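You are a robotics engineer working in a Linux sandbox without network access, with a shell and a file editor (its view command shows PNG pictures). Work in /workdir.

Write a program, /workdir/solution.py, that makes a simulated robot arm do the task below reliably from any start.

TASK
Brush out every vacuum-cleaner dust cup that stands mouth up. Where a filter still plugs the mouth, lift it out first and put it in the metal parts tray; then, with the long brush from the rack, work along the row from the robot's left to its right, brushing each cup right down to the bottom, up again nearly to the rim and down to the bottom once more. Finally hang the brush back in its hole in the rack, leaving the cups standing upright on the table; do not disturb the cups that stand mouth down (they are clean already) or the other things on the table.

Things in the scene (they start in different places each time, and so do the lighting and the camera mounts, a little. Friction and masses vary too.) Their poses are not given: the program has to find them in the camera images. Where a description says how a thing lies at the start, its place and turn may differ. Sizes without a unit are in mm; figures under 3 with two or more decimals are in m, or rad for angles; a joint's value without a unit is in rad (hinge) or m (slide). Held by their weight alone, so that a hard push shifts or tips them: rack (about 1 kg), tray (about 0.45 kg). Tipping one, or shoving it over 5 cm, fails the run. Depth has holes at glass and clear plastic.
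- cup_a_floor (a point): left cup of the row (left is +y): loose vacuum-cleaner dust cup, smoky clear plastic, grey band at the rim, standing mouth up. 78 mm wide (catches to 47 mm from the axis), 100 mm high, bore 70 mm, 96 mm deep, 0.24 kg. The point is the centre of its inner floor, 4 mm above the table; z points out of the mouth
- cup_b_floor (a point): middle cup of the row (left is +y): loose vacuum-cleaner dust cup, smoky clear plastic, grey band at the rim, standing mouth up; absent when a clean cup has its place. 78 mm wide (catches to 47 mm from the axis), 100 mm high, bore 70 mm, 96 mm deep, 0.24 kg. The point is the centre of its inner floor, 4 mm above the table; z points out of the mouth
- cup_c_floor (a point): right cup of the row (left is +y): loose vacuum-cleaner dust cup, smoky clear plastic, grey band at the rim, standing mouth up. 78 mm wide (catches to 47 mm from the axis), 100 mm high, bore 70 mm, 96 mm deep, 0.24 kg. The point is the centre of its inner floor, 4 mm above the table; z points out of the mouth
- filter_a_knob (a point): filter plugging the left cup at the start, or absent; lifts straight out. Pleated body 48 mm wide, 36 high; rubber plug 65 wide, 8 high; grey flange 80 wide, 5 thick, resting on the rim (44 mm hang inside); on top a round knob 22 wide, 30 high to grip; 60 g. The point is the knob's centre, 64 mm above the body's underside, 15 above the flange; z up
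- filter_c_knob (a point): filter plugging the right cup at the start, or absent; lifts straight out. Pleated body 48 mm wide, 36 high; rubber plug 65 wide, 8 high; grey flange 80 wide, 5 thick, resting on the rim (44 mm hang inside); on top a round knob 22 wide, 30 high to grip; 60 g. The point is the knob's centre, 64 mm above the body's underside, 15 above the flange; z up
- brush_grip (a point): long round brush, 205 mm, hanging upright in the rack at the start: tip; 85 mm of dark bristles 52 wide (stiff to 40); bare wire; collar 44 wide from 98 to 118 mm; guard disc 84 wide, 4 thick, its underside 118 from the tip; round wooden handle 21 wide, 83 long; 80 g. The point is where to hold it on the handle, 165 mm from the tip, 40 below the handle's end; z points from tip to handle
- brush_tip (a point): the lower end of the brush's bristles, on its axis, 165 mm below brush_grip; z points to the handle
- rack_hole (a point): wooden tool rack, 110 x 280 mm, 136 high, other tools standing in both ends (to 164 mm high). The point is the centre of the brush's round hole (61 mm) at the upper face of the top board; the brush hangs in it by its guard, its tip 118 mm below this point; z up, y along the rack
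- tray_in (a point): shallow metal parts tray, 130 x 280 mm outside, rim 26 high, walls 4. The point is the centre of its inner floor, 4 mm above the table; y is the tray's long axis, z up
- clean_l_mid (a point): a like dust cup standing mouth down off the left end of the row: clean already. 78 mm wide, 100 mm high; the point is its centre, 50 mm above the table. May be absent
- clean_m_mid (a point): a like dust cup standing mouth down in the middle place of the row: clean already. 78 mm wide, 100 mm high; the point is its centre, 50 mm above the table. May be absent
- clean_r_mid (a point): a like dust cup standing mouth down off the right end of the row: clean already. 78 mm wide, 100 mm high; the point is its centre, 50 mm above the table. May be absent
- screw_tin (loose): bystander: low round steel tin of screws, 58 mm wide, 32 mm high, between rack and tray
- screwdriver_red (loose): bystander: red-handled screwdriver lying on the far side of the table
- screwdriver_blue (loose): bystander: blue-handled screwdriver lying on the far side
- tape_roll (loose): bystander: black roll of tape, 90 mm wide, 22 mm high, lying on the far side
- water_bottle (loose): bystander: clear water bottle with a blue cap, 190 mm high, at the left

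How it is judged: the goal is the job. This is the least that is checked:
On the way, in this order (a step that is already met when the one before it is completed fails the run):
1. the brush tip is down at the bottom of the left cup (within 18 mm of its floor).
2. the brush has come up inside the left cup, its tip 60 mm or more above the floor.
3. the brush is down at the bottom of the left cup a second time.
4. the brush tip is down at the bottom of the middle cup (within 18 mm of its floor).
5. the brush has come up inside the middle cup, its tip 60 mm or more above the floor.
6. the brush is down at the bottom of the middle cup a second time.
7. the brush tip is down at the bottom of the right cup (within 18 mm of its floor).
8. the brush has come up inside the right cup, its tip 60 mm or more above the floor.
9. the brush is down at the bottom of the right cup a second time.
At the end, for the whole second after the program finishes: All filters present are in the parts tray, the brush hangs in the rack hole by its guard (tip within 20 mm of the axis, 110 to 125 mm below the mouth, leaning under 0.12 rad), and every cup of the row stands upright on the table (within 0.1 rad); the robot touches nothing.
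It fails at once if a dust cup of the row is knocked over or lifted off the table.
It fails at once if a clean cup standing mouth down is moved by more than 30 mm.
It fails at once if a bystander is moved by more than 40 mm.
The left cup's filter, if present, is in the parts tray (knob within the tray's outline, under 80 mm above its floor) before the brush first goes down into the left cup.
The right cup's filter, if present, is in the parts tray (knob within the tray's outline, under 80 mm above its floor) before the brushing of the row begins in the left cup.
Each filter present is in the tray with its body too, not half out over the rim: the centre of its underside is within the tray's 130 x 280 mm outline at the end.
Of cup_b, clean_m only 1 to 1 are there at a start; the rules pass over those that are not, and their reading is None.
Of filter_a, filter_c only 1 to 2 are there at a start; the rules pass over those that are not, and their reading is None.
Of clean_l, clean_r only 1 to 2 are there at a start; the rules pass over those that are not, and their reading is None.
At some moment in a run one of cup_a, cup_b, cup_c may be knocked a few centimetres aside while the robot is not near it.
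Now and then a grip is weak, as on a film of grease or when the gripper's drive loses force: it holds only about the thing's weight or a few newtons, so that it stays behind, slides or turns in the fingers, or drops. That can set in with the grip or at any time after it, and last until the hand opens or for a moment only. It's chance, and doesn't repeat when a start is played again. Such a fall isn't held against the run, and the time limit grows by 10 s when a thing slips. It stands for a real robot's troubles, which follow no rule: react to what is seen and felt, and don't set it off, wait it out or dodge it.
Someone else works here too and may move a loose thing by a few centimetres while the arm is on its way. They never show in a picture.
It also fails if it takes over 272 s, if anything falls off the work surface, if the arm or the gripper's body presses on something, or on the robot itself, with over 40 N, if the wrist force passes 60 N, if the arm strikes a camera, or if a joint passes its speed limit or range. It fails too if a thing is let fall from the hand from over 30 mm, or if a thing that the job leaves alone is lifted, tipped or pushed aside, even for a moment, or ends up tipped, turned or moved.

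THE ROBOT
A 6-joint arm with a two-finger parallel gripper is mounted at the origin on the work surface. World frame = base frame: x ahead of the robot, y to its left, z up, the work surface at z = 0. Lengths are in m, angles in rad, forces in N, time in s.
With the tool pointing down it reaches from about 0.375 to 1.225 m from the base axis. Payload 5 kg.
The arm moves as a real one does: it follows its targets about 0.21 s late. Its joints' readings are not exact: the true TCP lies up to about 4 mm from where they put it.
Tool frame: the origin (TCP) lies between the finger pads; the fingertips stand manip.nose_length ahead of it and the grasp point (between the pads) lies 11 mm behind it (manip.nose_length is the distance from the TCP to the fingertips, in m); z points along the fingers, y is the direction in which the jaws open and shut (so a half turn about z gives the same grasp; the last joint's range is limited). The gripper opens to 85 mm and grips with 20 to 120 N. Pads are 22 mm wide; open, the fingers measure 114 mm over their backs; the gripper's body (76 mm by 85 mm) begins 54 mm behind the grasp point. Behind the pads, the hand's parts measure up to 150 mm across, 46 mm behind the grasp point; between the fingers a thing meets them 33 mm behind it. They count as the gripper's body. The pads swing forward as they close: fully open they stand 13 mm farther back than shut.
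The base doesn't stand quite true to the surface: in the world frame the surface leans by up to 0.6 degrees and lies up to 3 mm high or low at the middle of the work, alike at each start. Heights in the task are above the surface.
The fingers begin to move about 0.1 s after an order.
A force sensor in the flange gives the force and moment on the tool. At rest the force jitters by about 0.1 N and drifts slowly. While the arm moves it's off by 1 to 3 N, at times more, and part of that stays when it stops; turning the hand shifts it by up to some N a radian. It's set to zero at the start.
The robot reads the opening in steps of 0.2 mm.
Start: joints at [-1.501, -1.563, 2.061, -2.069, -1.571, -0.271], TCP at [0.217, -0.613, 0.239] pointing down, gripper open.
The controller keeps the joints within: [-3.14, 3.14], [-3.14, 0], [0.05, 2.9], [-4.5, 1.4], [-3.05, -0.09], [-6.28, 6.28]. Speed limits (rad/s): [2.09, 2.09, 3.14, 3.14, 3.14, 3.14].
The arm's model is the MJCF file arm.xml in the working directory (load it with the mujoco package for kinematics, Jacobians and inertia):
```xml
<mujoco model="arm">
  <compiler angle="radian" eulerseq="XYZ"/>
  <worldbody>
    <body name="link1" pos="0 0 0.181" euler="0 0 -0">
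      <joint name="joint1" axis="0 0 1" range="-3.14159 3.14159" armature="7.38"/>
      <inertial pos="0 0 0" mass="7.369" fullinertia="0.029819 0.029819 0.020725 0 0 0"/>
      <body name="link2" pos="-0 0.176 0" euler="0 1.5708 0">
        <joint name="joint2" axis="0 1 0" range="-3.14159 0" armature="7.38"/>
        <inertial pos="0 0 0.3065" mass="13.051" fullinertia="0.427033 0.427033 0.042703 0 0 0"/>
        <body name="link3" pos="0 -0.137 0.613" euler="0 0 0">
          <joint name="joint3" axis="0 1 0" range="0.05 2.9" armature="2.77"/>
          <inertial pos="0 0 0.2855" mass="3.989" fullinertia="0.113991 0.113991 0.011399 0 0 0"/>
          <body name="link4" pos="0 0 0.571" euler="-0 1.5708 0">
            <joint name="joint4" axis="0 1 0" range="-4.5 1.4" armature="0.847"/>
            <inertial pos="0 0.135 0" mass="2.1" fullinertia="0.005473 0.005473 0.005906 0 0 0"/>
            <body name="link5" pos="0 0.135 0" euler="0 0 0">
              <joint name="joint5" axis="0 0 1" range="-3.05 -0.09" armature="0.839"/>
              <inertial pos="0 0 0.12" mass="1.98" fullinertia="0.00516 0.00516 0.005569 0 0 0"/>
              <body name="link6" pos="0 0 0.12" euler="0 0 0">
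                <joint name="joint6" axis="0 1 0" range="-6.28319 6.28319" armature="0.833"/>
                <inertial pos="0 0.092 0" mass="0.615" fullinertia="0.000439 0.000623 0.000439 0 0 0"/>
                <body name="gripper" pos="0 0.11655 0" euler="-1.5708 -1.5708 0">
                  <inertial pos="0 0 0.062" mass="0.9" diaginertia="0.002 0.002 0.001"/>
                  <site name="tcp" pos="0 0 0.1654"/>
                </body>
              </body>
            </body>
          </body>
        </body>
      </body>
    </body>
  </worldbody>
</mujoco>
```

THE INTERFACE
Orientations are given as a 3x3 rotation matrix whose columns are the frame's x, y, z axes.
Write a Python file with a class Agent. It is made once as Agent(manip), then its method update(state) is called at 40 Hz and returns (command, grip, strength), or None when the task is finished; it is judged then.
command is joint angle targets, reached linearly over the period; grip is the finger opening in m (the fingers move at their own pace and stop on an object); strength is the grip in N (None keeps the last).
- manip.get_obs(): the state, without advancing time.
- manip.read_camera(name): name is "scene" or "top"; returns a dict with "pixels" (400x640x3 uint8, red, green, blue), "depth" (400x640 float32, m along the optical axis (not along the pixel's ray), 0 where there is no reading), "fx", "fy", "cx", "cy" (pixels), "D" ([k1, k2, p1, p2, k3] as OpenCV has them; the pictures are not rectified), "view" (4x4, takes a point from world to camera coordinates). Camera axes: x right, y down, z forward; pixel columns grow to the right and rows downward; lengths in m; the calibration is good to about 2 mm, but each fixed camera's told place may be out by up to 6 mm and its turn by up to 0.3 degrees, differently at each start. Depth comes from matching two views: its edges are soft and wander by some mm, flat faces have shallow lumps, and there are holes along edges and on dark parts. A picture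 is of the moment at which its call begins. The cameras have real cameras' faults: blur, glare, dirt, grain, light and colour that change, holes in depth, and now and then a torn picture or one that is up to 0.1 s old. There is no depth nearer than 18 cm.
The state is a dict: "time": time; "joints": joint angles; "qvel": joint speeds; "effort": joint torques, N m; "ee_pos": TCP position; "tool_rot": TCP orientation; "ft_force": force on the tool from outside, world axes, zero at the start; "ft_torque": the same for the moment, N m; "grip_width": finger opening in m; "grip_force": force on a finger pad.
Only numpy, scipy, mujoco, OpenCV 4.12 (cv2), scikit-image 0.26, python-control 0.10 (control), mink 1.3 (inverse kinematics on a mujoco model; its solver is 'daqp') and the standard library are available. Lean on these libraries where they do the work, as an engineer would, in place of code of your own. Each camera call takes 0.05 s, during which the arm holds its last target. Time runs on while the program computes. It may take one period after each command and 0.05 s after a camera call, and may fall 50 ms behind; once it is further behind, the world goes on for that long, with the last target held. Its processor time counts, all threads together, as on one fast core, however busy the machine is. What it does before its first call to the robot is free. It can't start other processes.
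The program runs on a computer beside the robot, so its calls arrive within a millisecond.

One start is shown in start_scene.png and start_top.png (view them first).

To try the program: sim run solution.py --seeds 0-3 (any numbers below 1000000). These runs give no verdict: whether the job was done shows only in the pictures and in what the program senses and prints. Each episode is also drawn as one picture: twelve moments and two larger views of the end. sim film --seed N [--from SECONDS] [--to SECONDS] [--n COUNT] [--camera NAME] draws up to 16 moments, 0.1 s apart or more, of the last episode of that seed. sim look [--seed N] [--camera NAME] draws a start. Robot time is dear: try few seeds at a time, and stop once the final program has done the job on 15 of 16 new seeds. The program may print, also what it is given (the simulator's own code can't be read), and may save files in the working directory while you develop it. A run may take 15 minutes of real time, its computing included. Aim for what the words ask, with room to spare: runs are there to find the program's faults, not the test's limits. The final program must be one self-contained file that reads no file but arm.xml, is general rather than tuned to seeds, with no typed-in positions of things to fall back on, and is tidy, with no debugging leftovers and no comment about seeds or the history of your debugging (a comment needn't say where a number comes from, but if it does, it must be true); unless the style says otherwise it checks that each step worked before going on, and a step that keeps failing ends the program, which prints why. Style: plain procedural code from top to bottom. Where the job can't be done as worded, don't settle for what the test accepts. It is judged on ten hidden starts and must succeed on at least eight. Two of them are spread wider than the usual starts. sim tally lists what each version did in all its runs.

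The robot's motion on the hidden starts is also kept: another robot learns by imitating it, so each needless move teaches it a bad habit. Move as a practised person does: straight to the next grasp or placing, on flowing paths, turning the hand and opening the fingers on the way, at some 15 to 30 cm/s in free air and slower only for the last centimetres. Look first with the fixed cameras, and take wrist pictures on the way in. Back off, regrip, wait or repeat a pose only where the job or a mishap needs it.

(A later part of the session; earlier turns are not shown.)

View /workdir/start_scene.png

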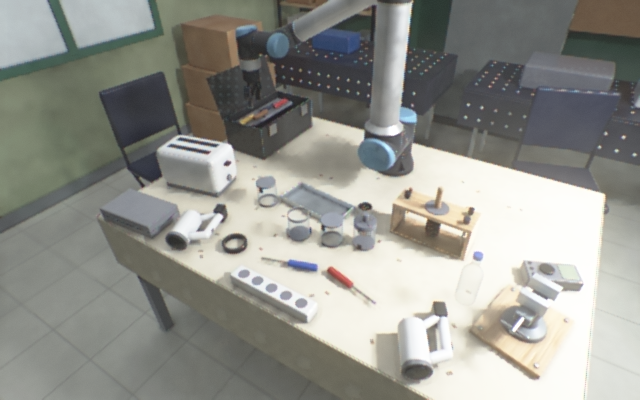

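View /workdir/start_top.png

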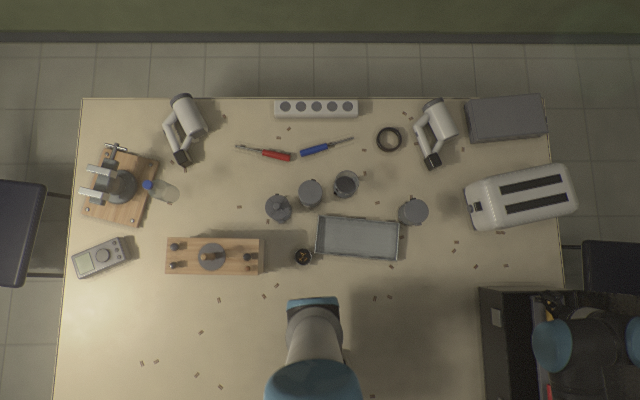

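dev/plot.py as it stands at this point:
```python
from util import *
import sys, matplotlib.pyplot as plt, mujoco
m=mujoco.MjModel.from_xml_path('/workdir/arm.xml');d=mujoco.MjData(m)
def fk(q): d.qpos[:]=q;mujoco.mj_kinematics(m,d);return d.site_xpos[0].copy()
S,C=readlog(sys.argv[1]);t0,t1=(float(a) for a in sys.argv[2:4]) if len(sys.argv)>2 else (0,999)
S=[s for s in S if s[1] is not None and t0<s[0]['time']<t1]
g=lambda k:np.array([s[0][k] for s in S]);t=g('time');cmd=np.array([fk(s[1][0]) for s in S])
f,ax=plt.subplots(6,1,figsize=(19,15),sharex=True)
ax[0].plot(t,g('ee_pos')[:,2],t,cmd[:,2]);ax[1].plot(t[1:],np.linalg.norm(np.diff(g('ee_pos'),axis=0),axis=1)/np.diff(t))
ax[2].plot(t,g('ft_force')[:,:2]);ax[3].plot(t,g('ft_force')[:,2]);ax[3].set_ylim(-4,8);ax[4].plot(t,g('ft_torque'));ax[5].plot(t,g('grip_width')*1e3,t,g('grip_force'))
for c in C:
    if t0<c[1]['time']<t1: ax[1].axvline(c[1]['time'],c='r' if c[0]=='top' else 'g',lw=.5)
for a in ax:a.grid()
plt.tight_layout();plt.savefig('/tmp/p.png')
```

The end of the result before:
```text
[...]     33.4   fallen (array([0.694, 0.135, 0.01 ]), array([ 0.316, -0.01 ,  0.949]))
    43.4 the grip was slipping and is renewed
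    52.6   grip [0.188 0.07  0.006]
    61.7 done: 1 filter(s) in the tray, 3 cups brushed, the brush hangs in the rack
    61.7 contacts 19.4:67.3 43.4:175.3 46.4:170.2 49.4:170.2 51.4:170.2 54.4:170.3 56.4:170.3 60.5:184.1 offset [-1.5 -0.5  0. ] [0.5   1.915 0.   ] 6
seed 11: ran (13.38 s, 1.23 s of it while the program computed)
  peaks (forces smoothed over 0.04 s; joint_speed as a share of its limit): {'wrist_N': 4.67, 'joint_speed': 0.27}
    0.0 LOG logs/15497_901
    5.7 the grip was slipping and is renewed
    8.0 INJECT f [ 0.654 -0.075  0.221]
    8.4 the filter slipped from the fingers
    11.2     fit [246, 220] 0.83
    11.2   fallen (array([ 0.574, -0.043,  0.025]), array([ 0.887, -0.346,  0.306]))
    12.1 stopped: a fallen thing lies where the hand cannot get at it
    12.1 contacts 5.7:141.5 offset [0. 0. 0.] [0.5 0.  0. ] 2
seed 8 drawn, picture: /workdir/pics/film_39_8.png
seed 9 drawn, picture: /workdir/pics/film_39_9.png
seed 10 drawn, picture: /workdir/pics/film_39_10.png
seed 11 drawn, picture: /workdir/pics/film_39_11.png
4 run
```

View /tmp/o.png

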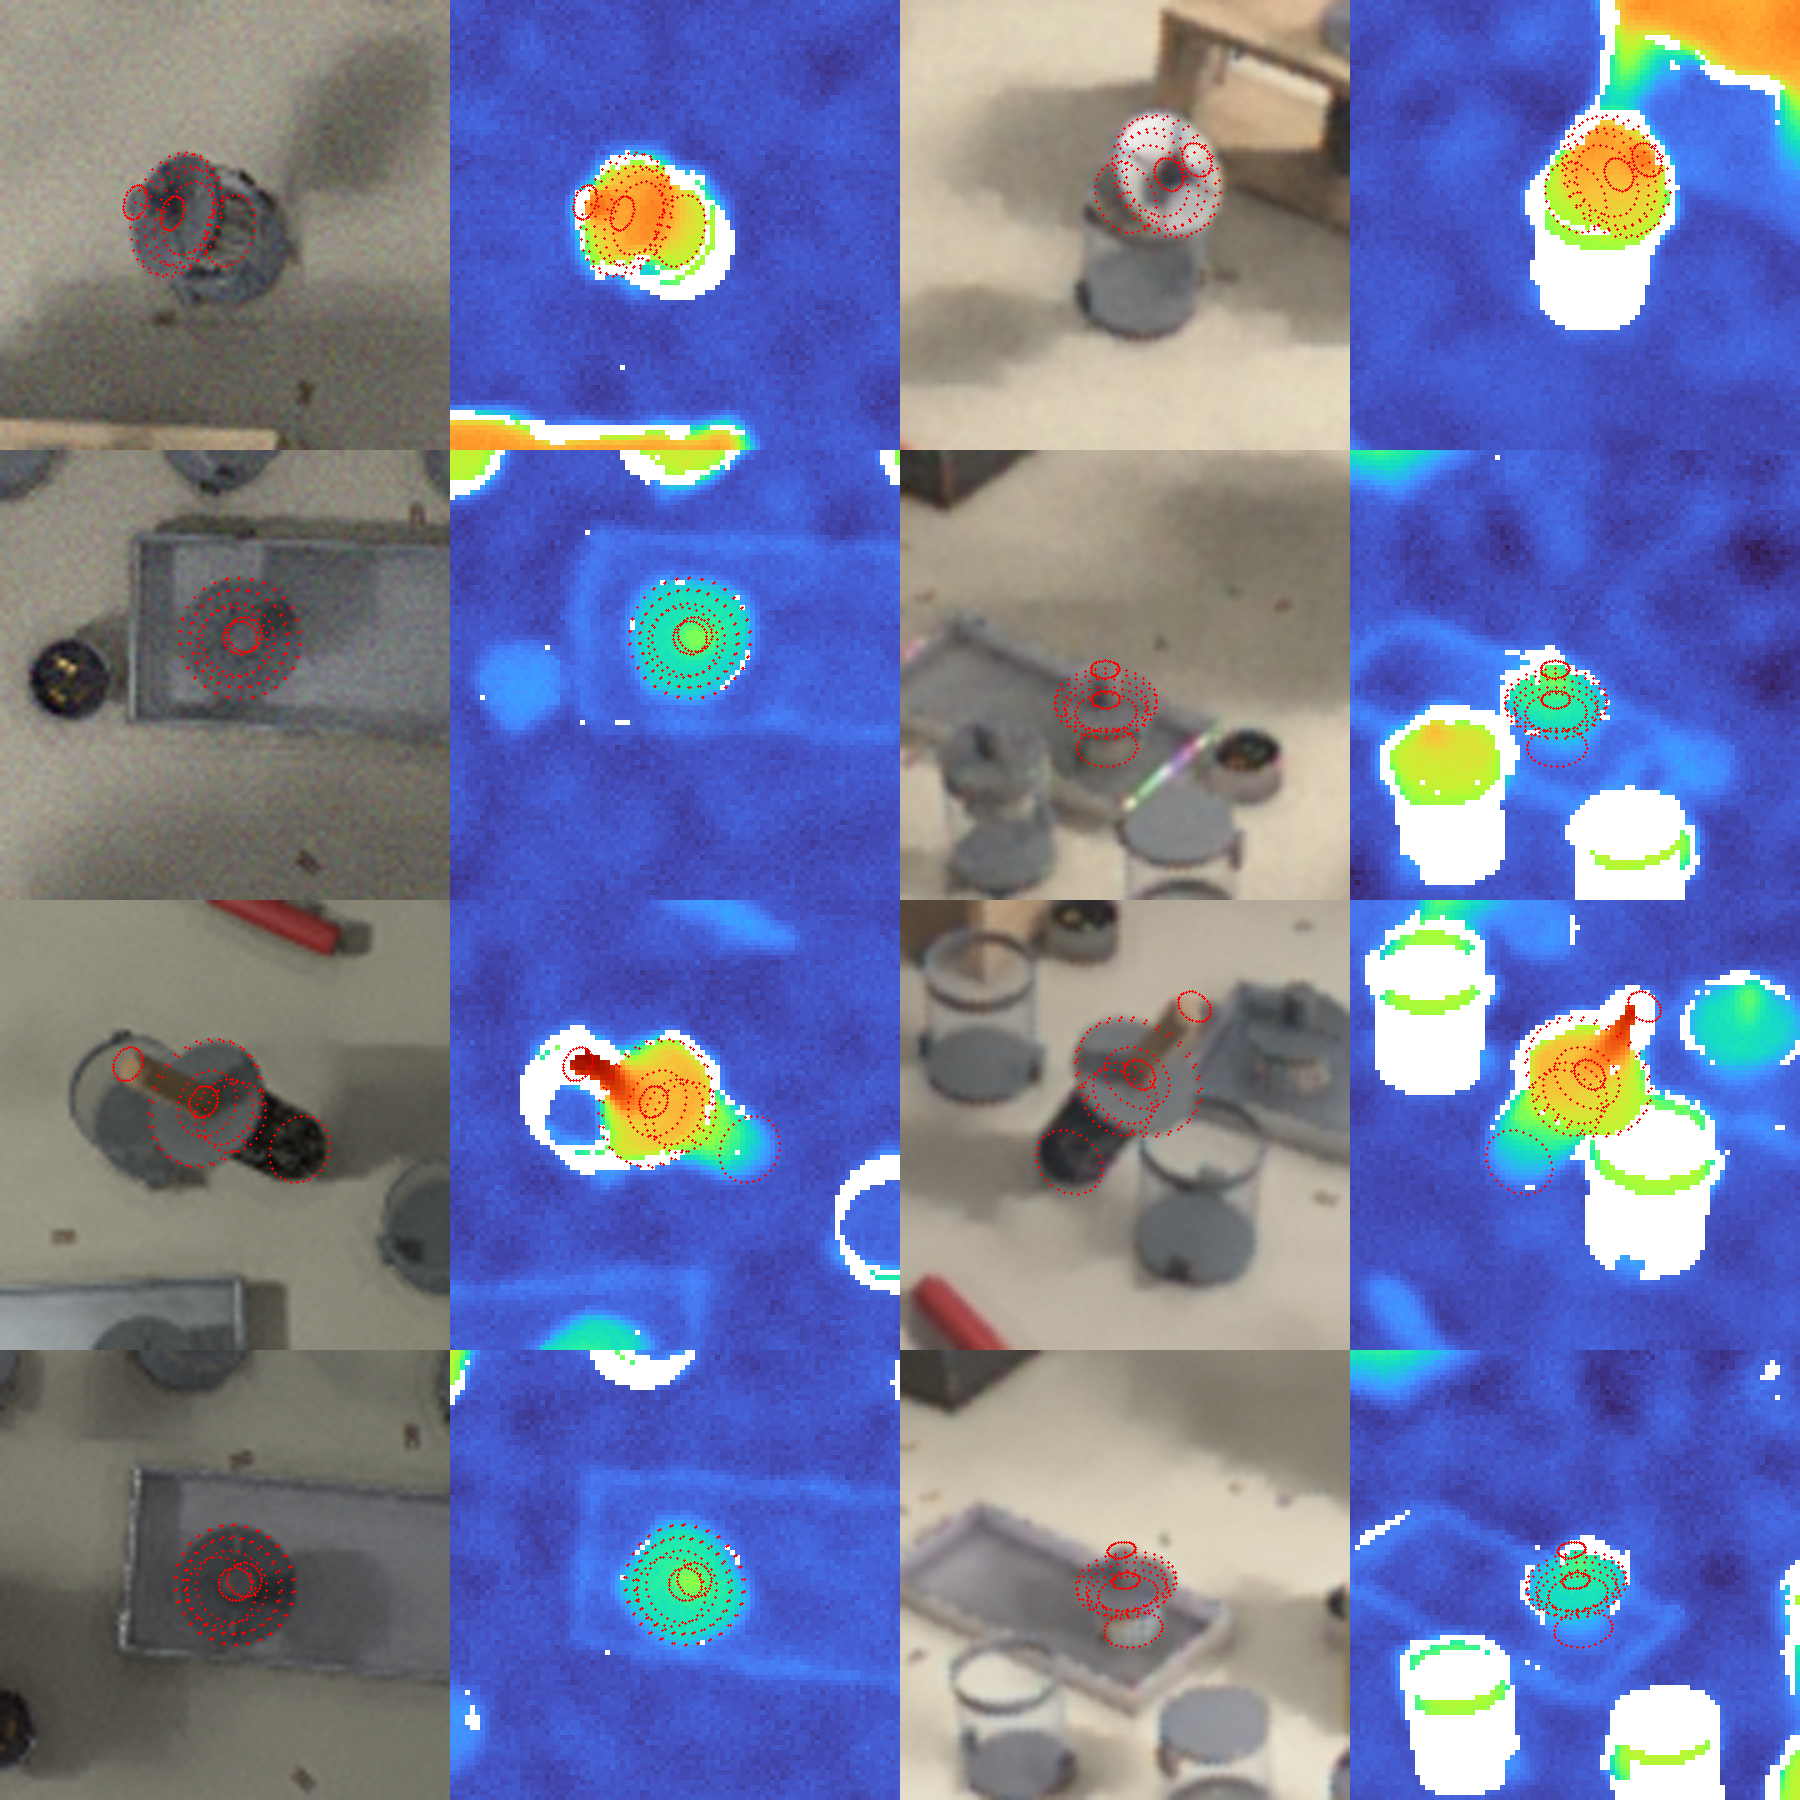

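```bash
cd /workdir/dev; python plot.py logs/15497_821 36 53; cp /tmp/p.png /tmp/p0.png;  python plot.py logs/15497_901 3 9; python fall.py 15497_308,9.5,f,.56,-.02 15497_901,12,f,.58,-.05 15497_821,26,b,.64,.29
```

View /tmp/p0.png

View /tmp/p.png

View /tmp/o.png

```text
    [363, 201] (np.float64(0.7498366636770049), array([ 0.558, -0.015,  0.025]), array([ 0.374, -0.876,  0.305]))
15497_308,9.5,f,.56,-.02 (array([ 0.558, -0.015,  0.025]), array([ 0.374, -0.876,  0.305])) 0.4587041770000002
    [246, 220] (np.float64(0.8262247890233994), array([ 0.574, -0.043,  0.025]), array([ 0.887, -0.345,  0.308]))
15497_901,12,f,.58,-.05 (array([ 0.574, -0.043,  0.025]), array([ 0.887, -0.345,  0.308])) 0.44807903400000004
    [943, 454] (np.float64(0.2638622522354126), array([0.427, 0.003, 0.035]), array([ 0.007, -0.998,  0.062]))
    [675, 600] (np.float64(0.6408517114946072), array([0.569, 0.229, 0.021]), array([0.768, 0.618, 0.168]))
15497_821,26,b,.64,.29 (array([0.569, 0.229, 0.021]), array([0.768, 0.618, 0.168])) 1.0187848410000004
```

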